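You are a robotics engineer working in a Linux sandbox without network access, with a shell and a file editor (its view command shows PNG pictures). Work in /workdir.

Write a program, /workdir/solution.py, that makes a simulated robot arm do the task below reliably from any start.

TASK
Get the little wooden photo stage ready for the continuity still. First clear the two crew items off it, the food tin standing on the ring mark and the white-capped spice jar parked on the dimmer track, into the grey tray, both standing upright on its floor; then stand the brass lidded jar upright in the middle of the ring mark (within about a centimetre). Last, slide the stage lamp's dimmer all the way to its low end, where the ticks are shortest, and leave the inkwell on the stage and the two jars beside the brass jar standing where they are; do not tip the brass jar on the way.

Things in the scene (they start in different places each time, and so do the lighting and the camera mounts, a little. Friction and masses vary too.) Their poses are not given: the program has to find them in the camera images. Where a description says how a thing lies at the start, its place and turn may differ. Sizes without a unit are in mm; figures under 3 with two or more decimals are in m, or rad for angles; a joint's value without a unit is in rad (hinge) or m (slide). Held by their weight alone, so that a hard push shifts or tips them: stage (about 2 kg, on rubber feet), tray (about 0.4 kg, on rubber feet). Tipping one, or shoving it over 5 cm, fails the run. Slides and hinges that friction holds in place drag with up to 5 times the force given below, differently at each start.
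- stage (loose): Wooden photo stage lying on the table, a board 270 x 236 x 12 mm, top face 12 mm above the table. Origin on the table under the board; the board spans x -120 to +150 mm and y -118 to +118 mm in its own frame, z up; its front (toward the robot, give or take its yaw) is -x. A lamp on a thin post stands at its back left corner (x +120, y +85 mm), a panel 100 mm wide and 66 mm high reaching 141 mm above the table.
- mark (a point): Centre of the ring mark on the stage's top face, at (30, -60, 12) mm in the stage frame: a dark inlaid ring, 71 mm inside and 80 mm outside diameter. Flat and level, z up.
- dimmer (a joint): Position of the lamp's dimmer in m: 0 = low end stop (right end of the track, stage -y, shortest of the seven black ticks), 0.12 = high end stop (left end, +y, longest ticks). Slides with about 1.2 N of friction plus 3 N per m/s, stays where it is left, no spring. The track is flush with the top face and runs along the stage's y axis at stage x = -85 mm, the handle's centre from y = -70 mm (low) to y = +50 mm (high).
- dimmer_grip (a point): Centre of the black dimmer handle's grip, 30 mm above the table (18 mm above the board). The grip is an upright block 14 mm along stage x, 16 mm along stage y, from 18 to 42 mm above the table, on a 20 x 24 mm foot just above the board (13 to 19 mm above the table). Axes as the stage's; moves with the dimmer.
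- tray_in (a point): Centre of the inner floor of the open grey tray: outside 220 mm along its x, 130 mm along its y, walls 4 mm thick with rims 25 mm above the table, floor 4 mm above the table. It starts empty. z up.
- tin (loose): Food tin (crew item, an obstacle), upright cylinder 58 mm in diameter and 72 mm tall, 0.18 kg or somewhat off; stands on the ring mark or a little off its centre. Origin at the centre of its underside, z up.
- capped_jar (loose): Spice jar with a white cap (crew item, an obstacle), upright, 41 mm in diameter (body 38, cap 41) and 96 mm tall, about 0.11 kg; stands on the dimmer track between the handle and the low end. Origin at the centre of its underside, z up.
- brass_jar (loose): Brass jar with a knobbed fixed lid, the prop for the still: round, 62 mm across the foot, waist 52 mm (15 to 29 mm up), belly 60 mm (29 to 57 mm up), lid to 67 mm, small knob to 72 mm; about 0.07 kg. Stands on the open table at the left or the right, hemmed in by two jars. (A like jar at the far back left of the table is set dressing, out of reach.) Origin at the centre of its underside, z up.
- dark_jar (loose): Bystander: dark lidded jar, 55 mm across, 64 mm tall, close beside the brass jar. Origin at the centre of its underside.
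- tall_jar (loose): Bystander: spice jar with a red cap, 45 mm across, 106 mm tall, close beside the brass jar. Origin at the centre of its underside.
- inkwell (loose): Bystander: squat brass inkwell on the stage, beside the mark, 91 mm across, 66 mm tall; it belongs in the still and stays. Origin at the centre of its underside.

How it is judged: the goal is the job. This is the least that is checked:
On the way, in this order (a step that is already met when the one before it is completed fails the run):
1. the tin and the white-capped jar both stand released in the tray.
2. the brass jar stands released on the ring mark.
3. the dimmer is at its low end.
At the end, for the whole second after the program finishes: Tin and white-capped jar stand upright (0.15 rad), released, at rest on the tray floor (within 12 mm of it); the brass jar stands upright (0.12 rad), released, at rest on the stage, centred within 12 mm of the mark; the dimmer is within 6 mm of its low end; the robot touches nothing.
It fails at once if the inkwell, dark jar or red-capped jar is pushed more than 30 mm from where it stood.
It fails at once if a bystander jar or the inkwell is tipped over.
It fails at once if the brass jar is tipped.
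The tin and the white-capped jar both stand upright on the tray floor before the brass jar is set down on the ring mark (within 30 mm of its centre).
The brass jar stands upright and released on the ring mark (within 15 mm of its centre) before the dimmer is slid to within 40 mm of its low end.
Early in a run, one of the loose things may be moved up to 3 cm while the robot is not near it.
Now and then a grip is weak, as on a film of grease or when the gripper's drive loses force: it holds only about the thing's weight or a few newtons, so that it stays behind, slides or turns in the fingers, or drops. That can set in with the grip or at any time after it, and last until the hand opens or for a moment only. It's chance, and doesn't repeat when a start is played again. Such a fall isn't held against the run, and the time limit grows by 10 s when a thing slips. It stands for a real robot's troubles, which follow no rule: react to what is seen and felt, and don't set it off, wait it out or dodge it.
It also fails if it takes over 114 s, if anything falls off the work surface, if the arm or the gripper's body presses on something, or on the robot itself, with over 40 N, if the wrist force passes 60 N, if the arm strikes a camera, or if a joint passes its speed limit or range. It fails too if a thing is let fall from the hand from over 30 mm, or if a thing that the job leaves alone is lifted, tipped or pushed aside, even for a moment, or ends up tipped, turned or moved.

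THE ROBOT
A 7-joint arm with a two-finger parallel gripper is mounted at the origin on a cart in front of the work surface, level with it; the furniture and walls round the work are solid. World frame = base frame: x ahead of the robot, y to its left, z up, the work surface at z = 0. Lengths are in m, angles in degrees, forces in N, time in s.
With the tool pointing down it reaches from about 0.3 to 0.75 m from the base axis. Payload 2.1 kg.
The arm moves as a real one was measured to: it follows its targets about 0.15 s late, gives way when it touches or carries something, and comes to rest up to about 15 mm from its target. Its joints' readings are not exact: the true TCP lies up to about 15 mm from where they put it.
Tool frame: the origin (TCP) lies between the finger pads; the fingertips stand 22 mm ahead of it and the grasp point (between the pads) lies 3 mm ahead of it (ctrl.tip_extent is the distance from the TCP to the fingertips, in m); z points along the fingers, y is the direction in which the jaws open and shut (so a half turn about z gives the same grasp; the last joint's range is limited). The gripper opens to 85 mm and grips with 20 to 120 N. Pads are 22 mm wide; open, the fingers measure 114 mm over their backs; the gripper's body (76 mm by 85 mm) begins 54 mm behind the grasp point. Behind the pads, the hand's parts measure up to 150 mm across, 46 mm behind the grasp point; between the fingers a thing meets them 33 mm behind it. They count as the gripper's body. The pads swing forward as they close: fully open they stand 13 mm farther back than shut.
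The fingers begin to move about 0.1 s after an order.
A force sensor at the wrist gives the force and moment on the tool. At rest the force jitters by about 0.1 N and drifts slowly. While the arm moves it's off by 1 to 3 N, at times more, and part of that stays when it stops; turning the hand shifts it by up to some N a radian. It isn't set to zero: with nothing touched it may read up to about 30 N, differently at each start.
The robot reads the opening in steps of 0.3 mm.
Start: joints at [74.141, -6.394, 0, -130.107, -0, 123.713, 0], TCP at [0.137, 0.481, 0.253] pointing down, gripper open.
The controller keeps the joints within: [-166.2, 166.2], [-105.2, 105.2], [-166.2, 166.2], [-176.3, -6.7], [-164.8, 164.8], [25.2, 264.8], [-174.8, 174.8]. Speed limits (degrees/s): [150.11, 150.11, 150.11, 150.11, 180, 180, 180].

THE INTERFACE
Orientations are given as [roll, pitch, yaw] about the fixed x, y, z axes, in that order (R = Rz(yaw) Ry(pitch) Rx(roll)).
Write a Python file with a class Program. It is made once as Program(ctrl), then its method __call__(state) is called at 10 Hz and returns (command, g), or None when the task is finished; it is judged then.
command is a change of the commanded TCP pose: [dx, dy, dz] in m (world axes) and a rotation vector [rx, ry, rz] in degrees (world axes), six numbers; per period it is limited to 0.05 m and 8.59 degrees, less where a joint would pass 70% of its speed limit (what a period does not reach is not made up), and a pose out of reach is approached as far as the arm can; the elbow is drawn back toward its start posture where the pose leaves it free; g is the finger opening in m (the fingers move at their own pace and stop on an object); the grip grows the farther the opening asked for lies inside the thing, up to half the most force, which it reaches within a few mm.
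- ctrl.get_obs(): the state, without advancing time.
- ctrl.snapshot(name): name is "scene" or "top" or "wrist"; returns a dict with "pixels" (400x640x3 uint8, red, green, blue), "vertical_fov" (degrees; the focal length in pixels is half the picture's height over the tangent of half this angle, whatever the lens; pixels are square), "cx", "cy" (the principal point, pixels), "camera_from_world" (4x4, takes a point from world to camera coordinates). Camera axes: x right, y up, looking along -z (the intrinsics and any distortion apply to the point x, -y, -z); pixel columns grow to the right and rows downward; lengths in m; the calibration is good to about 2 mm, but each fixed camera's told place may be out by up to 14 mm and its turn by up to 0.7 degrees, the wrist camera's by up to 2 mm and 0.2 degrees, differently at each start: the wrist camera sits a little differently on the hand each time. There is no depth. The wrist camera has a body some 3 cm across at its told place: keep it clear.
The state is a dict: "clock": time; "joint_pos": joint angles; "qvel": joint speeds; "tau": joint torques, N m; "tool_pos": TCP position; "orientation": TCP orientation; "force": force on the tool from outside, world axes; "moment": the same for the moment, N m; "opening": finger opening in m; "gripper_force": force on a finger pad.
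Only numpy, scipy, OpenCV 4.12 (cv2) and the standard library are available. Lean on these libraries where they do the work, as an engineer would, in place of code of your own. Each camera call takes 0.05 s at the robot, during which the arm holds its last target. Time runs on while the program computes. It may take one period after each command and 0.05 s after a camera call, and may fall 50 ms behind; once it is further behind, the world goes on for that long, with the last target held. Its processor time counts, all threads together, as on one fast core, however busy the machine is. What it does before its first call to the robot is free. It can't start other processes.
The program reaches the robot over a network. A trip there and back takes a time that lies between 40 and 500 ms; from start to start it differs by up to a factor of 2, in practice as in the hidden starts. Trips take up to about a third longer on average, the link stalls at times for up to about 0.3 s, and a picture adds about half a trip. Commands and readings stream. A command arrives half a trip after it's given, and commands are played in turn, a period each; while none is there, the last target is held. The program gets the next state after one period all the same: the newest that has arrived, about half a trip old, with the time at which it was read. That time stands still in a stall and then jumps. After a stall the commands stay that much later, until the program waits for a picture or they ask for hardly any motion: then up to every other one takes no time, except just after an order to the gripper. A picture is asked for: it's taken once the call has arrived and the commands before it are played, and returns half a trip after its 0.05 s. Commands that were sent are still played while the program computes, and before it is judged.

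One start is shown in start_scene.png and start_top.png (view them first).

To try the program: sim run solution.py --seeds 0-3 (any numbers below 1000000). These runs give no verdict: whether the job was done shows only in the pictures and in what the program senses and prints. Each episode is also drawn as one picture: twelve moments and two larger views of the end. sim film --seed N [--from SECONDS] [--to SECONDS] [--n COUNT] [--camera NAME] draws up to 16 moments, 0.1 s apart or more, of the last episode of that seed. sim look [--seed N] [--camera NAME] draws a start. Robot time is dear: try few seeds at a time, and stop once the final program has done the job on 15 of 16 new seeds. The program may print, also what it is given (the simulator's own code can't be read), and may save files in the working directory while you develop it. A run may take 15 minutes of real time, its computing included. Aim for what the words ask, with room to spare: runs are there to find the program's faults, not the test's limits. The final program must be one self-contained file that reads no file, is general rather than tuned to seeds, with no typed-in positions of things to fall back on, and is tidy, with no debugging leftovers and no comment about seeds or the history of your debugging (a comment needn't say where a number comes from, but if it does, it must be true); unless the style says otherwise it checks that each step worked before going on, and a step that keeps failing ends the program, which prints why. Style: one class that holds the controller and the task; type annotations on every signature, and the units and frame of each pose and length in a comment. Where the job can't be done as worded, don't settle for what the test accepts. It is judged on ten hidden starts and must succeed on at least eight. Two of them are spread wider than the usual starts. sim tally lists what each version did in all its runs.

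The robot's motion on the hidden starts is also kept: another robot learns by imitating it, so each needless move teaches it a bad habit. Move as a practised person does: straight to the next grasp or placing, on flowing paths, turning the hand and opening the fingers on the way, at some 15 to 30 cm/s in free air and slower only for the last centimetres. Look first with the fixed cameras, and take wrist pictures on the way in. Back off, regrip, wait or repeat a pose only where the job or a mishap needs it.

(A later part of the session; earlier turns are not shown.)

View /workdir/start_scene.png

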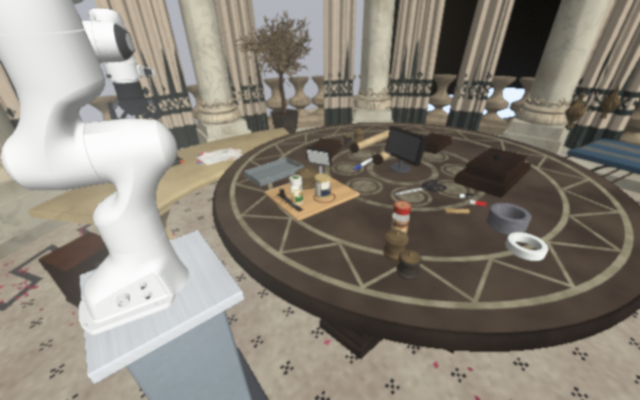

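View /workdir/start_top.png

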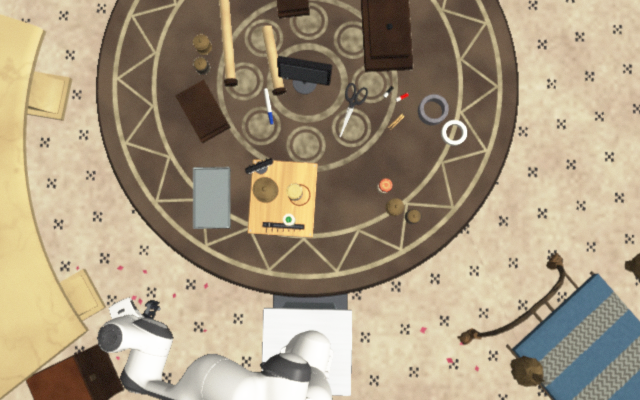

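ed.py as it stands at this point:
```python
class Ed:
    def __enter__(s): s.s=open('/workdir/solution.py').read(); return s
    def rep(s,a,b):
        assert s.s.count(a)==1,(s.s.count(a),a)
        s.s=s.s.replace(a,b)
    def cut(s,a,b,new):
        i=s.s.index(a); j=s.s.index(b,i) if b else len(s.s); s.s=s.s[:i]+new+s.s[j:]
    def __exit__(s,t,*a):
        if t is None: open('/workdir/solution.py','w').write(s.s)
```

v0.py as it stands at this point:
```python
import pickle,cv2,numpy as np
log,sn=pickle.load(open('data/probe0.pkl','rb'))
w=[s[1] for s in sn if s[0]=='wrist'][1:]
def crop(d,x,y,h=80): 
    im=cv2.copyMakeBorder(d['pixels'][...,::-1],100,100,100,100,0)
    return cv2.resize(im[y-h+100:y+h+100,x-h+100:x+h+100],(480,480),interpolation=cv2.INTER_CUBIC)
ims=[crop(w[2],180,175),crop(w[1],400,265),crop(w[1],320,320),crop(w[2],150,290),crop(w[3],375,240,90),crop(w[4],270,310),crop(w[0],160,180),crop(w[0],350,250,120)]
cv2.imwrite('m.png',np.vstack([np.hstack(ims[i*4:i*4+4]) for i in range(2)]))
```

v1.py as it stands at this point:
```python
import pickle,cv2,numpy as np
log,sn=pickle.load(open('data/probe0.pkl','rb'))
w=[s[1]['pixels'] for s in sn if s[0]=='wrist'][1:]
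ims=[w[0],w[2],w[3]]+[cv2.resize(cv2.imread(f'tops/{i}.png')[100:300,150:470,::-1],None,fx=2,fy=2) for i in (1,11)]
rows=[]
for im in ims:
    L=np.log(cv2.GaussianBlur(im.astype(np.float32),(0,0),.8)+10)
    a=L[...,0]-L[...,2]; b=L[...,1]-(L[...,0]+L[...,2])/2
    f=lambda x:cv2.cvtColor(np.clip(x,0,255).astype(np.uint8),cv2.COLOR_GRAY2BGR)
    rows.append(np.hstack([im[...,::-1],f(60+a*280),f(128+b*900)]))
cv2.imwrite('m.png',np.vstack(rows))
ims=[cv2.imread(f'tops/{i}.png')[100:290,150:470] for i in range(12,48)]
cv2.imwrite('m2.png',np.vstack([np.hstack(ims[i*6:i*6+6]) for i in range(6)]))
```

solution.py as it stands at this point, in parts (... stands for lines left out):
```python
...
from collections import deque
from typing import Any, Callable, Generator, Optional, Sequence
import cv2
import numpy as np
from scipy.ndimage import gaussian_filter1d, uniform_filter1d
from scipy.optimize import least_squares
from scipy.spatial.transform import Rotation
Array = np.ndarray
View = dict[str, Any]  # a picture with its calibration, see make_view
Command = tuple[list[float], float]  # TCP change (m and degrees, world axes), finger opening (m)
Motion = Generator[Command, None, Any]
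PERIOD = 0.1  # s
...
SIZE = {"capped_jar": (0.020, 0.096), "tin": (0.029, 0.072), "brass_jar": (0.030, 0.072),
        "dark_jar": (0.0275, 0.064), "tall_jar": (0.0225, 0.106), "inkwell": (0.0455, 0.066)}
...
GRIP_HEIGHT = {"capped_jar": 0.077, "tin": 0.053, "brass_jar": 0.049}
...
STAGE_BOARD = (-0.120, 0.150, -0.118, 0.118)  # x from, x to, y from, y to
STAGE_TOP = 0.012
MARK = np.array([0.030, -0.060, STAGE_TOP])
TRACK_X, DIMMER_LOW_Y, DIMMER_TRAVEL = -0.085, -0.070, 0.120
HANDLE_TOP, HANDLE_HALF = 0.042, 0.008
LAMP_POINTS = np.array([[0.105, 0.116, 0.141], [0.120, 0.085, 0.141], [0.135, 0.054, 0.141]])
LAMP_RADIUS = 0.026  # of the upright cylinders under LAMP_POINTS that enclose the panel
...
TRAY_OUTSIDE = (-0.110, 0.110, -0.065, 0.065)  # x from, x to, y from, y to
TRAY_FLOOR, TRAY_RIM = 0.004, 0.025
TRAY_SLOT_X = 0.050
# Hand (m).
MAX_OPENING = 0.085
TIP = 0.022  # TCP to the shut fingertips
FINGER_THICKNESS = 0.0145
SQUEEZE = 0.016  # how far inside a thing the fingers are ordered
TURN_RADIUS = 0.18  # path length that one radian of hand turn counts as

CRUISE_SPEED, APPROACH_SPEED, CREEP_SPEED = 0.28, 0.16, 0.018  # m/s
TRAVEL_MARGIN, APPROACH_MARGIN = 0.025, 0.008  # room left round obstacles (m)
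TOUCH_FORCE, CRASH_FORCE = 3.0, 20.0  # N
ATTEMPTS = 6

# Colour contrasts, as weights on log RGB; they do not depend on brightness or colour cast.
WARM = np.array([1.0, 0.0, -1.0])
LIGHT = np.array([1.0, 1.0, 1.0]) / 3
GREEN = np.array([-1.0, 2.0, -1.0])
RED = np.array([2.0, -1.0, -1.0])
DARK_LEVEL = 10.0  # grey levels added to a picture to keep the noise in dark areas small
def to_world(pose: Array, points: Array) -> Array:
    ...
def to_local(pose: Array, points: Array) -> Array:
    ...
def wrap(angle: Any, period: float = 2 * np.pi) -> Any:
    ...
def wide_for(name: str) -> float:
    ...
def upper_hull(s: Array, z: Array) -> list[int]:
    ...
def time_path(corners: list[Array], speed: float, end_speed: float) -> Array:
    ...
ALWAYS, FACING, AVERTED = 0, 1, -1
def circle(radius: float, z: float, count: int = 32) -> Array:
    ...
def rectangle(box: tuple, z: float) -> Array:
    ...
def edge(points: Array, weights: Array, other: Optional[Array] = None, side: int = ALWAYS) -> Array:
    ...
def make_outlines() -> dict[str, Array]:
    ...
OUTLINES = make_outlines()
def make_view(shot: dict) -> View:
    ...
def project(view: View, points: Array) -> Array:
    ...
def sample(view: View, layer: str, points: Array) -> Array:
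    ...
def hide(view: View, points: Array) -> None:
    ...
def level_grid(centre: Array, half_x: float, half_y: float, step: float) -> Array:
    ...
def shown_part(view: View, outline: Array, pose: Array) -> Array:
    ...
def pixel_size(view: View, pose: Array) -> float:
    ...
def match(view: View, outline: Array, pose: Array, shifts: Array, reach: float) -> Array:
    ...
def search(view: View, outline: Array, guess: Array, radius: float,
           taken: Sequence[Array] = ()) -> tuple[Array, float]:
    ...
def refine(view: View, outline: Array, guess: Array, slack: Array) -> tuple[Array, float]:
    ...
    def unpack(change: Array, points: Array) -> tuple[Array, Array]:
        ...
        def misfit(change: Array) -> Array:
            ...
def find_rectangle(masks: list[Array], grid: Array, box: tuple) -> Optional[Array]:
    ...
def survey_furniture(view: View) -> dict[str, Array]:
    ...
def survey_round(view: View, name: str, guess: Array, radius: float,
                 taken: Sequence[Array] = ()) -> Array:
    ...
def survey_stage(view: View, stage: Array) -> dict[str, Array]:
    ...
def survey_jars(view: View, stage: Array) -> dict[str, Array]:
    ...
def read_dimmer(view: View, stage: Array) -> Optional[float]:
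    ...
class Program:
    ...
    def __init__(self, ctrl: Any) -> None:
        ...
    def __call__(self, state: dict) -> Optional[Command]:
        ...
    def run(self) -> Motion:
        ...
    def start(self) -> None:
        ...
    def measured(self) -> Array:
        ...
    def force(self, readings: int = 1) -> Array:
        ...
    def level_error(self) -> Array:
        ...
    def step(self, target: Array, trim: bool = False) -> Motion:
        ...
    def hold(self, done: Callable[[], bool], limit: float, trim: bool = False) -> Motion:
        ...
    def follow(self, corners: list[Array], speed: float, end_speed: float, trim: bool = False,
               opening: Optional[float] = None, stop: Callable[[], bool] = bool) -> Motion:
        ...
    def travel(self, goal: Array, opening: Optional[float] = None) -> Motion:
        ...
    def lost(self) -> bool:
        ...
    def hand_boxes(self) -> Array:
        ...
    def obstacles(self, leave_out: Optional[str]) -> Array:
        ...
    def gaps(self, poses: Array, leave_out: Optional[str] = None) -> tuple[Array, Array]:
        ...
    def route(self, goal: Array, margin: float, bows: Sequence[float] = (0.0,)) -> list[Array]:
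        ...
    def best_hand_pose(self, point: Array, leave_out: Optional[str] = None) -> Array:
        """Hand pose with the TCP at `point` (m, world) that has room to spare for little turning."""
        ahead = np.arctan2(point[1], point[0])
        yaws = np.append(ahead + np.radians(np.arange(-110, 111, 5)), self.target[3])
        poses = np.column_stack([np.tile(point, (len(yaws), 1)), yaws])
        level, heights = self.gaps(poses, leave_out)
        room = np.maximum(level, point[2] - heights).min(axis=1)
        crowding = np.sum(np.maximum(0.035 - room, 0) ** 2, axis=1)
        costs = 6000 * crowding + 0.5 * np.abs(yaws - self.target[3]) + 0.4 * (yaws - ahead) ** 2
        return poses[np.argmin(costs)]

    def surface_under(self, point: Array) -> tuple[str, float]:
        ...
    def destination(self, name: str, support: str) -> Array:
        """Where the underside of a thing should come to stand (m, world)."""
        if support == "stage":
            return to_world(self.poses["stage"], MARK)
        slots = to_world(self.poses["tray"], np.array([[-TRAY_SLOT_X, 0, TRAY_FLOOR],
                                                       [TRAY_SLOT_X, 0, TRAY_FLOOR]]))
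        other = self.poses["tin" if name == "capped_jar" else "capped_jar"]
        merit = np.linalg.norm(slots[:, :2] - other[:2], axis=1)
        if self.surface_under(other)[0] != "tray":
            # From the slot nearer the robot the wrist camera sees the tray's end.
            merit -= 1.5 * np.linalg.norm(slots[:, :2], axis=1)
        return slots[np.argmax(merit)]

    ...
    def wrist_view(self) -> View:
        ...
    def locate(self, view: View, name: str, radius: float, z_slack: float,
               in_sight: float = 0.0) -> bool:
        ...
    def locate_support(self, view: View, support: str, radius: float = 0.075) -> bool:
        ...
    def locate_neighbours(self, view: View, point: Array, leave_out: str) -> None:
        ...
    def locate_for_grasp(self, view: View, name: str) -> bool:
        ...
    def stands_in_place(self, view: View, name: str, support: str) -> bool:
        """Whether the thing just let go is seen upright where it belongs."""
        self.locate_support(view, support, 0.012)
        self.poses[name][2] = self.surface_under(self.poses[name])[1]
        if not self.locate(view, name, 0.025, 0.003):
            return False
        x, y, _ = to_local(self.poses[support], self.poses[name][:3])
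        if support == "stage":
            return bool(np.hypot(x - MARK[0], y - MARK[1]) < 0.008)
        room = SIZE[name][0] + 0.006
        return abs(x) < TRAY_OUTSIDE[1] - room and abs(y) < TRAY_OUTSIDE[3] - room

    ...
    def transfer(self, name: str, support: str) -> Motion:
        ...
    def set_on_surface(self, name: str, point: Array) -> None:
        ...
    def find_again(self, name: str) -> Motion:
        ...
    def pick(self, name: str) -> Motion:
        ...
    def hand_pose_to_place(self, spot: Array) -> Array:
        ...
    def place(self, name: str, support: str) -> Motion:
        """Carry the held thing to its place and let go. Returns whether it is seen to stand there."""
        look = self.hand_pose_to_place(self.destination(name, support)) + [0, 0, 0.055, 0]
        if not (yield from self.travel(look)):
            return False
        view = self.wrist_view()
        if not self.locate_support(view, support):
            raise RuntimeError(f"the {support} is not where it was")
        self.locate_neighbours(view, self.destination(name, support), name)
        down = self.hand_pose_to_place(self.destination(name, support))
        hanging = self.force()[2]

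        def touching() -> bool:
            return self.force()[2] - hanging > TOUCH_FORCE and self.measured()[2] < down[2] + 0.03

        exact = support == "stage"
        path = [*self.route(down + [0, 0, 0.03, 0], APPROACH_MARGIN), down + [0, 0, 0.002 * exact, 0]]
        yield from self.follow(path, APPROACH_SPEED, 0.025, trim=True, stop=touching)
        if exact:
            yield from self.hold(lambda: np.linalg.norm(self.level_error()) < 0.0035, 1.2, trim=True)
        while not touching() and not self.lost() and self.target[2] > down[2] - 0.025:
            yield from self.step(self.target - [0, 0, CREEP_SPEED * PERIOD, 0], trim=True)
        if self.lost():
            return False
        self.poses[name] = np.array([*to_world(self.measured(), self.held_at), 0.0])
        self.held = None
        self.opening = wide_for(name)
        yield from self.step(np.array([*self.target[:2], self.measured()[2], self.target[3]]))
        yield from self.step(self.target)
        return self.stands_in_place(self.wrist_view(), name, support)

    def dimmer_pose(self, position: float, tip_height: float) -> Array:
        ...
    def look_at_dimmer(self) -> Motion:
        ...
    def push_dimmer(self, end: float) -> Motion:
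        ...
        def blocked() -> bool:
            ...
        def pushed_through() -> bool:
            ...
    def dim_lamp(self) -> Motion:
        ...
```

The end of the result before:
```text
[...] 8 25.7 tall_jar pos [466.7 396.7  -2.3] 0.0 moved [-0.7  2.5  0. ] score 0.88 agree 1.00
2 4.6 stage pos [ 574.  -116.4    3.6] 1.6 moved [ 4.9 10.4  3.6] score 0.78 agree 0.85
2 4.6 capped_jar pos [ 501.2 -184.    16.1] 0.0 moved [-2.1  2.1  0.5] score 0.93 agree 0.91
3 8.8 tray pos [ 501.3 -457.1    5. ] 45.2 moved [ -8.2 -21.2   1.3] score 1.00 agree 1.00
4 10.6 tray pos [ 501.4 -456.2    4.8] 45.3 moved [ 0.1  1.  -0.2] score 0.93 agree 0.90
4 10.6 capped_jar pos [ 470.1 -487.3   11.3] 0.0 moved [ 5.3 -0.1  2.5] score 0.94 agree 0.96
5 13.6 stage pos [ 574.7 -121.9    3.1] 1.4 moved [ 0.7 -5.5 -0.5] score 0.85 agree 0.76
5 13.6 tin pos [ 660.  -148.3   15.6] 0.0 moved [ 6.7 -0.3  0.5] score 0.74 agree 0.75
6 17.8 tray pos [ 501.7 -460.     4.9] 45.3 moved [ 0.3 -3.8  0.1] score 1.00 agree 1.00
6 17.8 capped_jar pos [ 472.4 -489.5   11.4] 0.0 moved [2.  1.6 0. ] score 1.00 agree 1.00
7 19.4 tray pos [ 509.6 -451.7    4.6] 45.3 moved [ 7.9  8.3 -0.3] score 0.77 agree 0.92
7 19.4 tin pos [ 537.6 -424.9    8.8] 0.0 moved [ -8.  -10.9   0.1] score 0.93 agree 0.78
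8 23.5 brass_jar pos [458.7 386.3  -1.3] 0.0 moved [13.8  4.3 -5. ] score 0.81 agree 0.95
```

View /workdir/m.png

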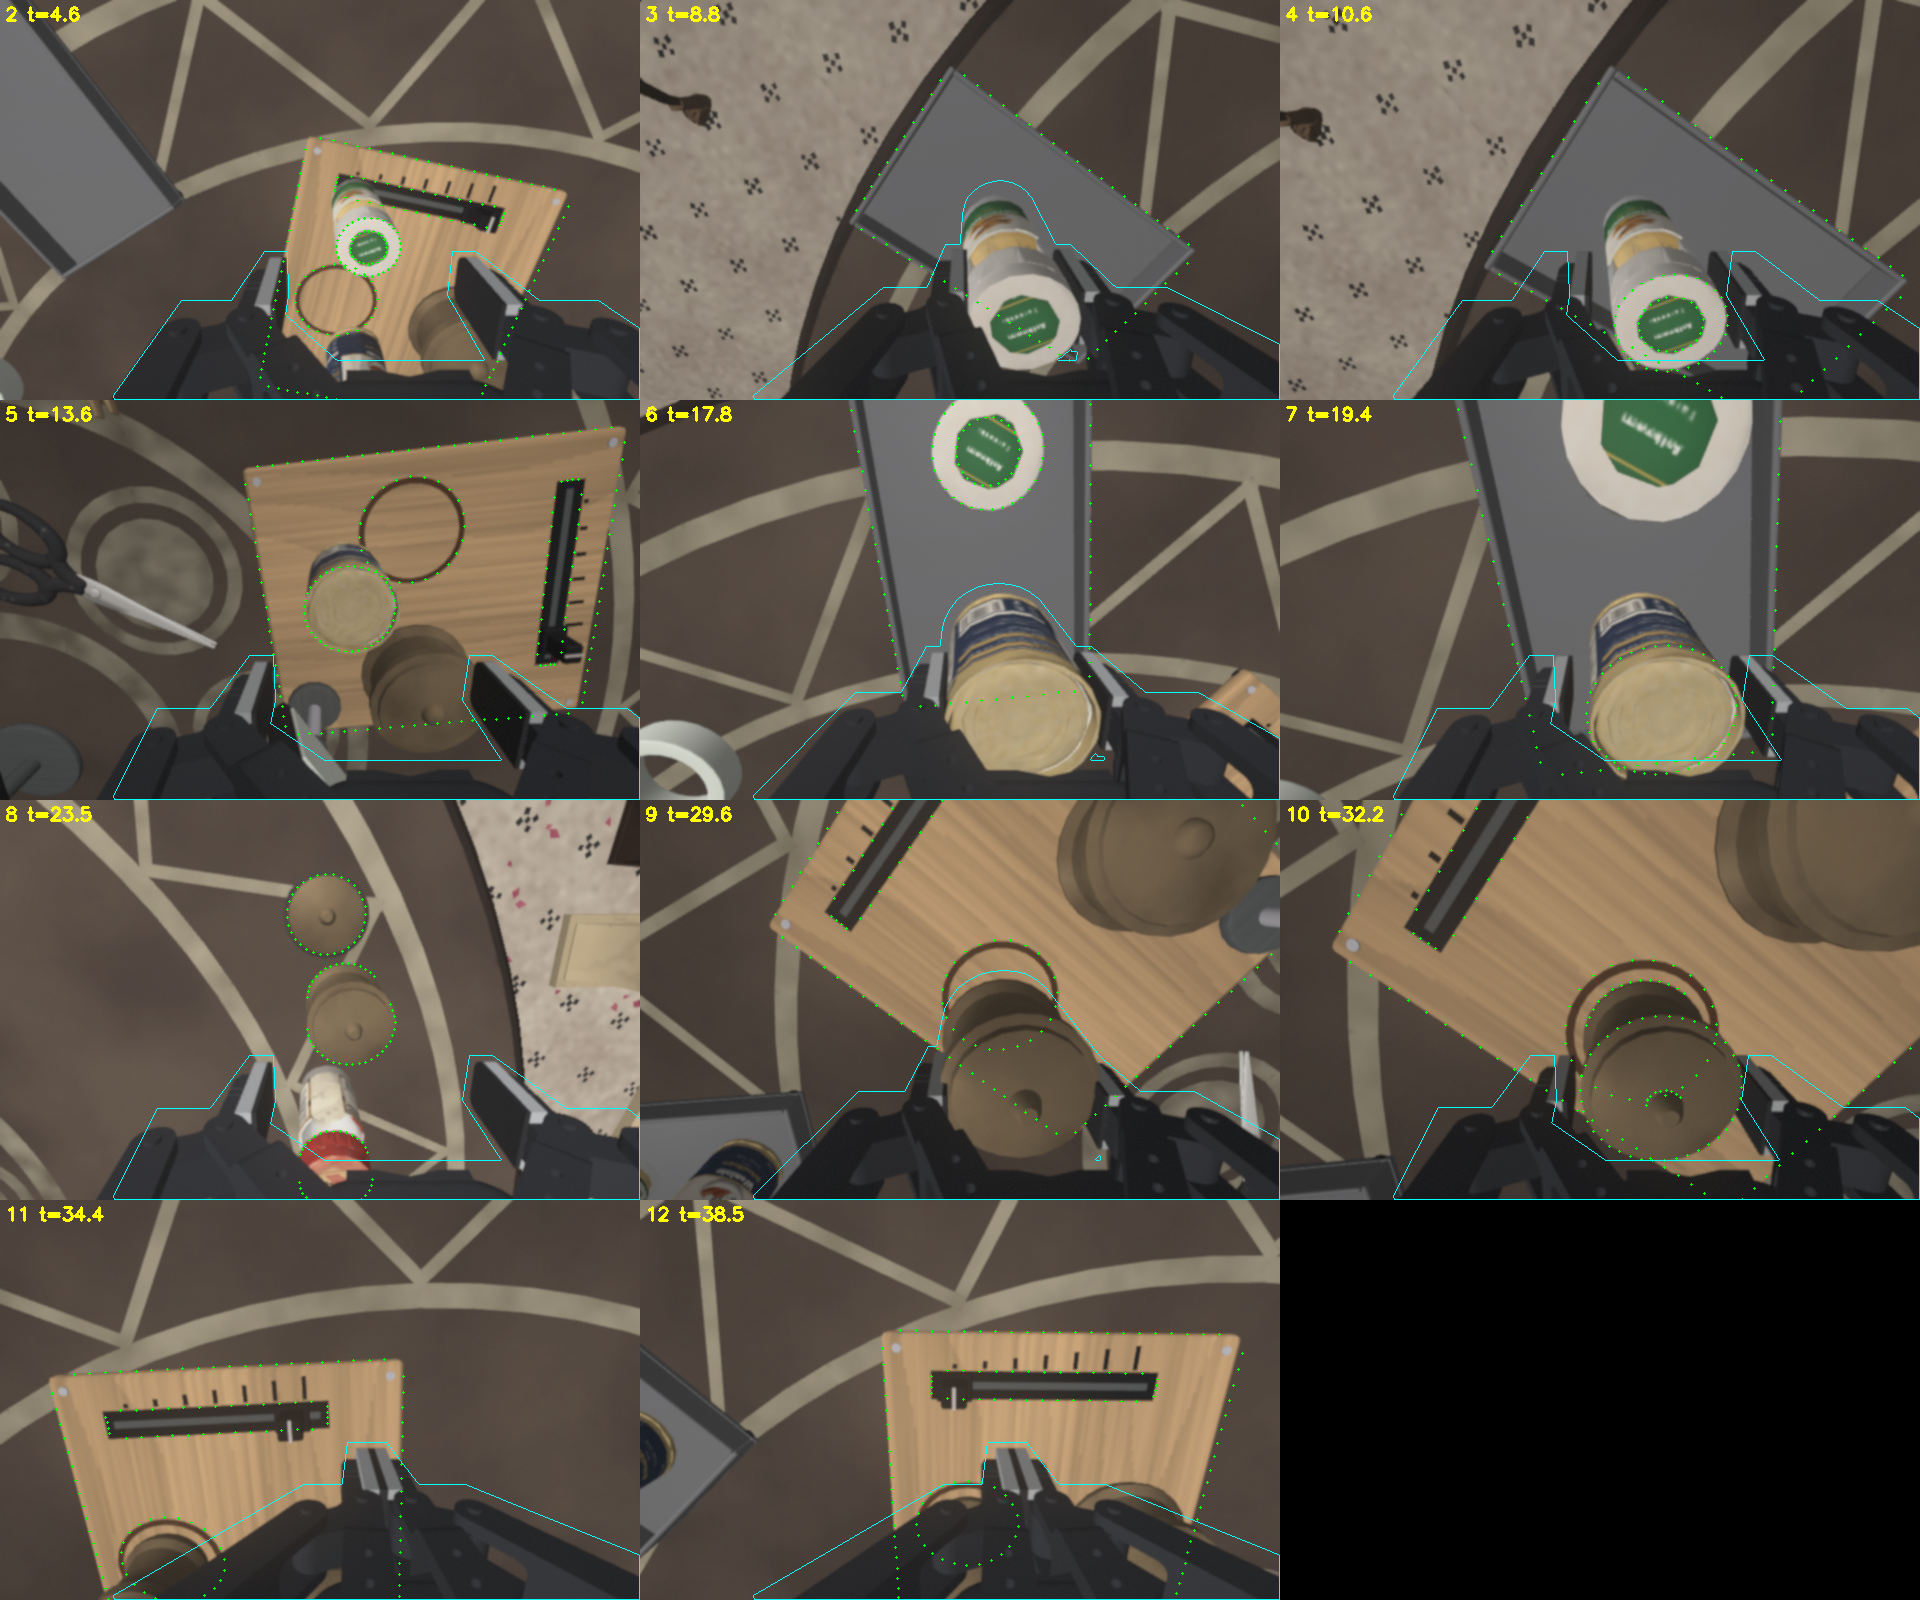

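```bash
cd /workdir; for s in $(seq 48 119); do f=$(sim look --seed $s --camera top | sed 's/picture: //'); mv $f tops/$s.png; done; python3 - <<'E'
from ed import Ed
with Ed() as e:
    e.rep("0.28, 0.16, 0.018","0.28, 0.16, 0.022")
    e.rep("down + [0, 0, 0.002 * exact, 0]]","down + [0, 0, 0.006, 0]]")
    e.rep('''        exact = support == "stage"\n''','')
    e.rep("        if exact:\n",'        if support == "stage":\n')
    e.rep('''        self.locate_support(view, support, 0.012)\n''','''        if support == "stage":\n            self.locate_support(view, support, 0.012)\n''')
    e.rep('''        costs = 6000 * crowding + 0.5 * np.abs(yaws - self.target[3]) + 0.4 * (yaws - ahead) ** 2
''','''        # Turning is nearly free on a long way, but once above the thing it spoils the measurement.
        turn_cost = 0.5 if np.linalg.norm(point[:2] - self.target[:2]) > 0.08 else 2.5
        costs = (6000 * crowding + turn_cost * np.abs(yaws - self.target[3])
                 + 0.4 * (yaws - ahead) ** 2)
''')
E
cat > t7.py <<'E'
import pickle,cv2,numpy as np
import solution as S
np.set_printoptions(precision=0,suppress=True,linewidth=200)
log,sn=pickle.load(open('data/probe0.pkl','rb'));top=sn[0][1];M=pickle.load(open('data/run9.pkl','rb'))['mount']
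class C:
    def snapshot(s,n): return s.d
    def get_obs(s): return log[0][0]
R=[];out=[]
for i in range(120):
    c=C(); c.d=dict(top,pixels=cv2.imread(f'tops/{i}.png')[...,::-1].copy())
    p=S.Program(c); p.state=log[0][0]
    try: p.start()
    except RuntimeError as e: print(i,e); continue
    if i>=48:
      v=S.make_view(c.d); im=cv2.resize(c.d['pixels'][...,::-1],None,fx=2,fy=2)
      for n,q in p.poses.items():
        col={'brass_jar':(0,255,255),'dark_jar':(255,0,255)}.get(n,(255,0,0) if n=='tin' else (0,255,0))
        for u in S.project(v,S.to_world(q,S.shown_part(v,S.OUTLINES[n],q)[:,:3])): cv2.circle(im,(int(u[0]*2+1),int(u[1]*2+1)),2,col,-1)
      out.append(cv2.resize(im[240:560,270:990],(320,142),interpolation=cv2.INTER_AREA))
    p.tool_from_camera=M;row=[i];st=p.poses['stage']
    tl=S.to_local(st,p.poses['tin'][:3])[:2]*1e3
    def room(h,lo=None):
        l,z=p.gaps(h[None],lo);return np.maximum(l,h[2]-z).min()*1e3
    for n,sup in(('capped_jar','tray'),('tin','tray'),('brass_jar','stage')):
        p.opening=S.wide_for(n);h=p.best_hand_pose(p.poses[n][:3]+[0,0,S.GRIP_HEIGHT[n]],n);p.target=h
        row+=[np.linalg.norm(h[:2])*1e3,room(h,n),np.degrees(h[3]-np.arctan2(h[1],h[0]))]
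        p.held=n;p.held_width=2*S.SIZE[n][0];p.held_at=np.array([0,0,-S.GRIP_HEIGHT[n]]);d=p.destination(n,sup);h=p.hand_pose_to_place(d)
        zz=max(q[2] for q in p.route(h+[0,0,.055,0],.025,(0,-.03,.03,-.06,.06,-.1,.1)))
        p.target=h;p.held=None;p.poses[n]=np.r_[d,0];row+=[np.linalg.norm(h[:2])*1e3,room(h,n),zz*1e3]
    R.append(row+[np.degrees(st[3]),*tl])
R=np.array(R);print('seed | cap r,room,yaw, r,room,z | tin.. | brass.. | yaw tin');print(R.min(0));print(np.median(R,0));print(R.max(0))
for k in(2,8,14): print(R[np.argsort(R[:,k])[:4]])
print(R[np.argsort(-R[:,7])[:4]])
cv2.imwrite('m.png',np.vstack([np.hstack(out[i*6:i*6+6]) for i in range(len(out)//6)]))
E
OMP_NUM_THREADS=1 python3 t7.py
```

View /workdir/m.png

```text
seed | cap r,room,yaw, r,room,z | tin.. | brass.. | yaw tin
[  0. 443.  14. -50. 453.  37. 136. 522.   5. -65. 529.  30. 112. 502.  -0. -95. 533.  29. 138. -20. -27. -76.]
[ 60. 547.  34.  35. 614. 235. 144. 664.  32.  52. 672.  34. 156. 619.  17.   0. 638.  31. 152.  -2.  42. -49.]
[119. 663.  59. 100. 722. 437. 186. 741.  37. 110. 784.  40. 219. 737.  23. 110. 733.  36. 215.  19. 108. -19.]
[[116. 531.  14. 100. 642.  42. 180. 603.  32.  66. 728.  34. 188. 613.  21.  95. 588.  31. 138.  16.  45. -61.]
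 [ 92. 619.  20.   0. 680. 361. 144. 691.  34.  70. 694.  32. 156. 590.  20.  45. 686.  31. 138.  -5.  36. -43.]
 [ 67. 489.  21.  20. 626. 263. 180. 574.  29. -55. 701.  40. 156. 547.  13.   5. 559.  31. 138.  -9.  48. -43.]
 [ 77. 606.  22.  -5. 674. 228. 186. 677.  31.  55. 710.  34. 156. 728.  17. -40. 702.  31. 138.  -7.   3. -37.]]
[[  8. 544.  32.  75. 602. 361. 136. 689.   5.  95. 696.  36. 219. 538.  16.   0. 626.  31. 152.  13.  96. -19.]
 [ 36. 499.  34.  50. 614.  98. 144. 649.   6.  90. 713.  34. 219. 683.  18. -40. 578.  31. 180.  -4. 102. -19.]
 [ 47. 511.  59.  35. 604. 125. 144. 692.  11.  75. 704.  36. 178. 681.  19.  70. 613.  31. 138. -15. 102. -25.]
 [ 97. 486.  36.  35. 711. 130. 144. 624.  13.  95. 728.  30. 219. 679.  21. 110. 576.  31. 180.  19.  87. -22.]]
[[ 53. 487.  25.  25. 532. 358. 136. 595.  33. -50. 594.  32. 112. 695.  -0.  10. 587.  31. 215.  16.  39. -58.]
 [ 50. 522.  44.  35. 562. 128. 144. 629.  35. -35. 650.  39. 156. 675.  10. -70. 622.  31. 180.  18.  39. -58.]
 [ 54. 473.  27.  30. 568. 209. 136. 582.  35.  60. 667.  34. 112. 550.  11.  10. 582.  30. 180.   3.  30. -61.]
 [ 86. 515.  53.  35. 656. 320. 144. 623.  31. -40. 690.  36. 156. 715.  12. -55. 600.  31. 180.  -7.  54. -55.]]
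[[ 24. 581.  36.  40. 693. 136. 144. 741.  32.  80. 730.  31. 156. 541.  17.  70. 668.  31. 180.   0. 102. -46.]
 [ 76. 609.  33.  55. 614. 437. 136. 734.  32. -50. 636.  32. 112. 688.  20.   0. 710.  29. 152.   8.  54. -55.]
 [105. 610.  34.  60. 669. 234. 144. 730.  35.  60. 751.  33. 156. 708.  17.  70. 723.  31. 180.   2.  36. -64.]
 [ 25. 596.  45.  35. 559. 251. 136. 729.  32.  80. 657.  34. 156. 596.  15.  20. 702.  31. 138.  -7.  57. -46.]]
```

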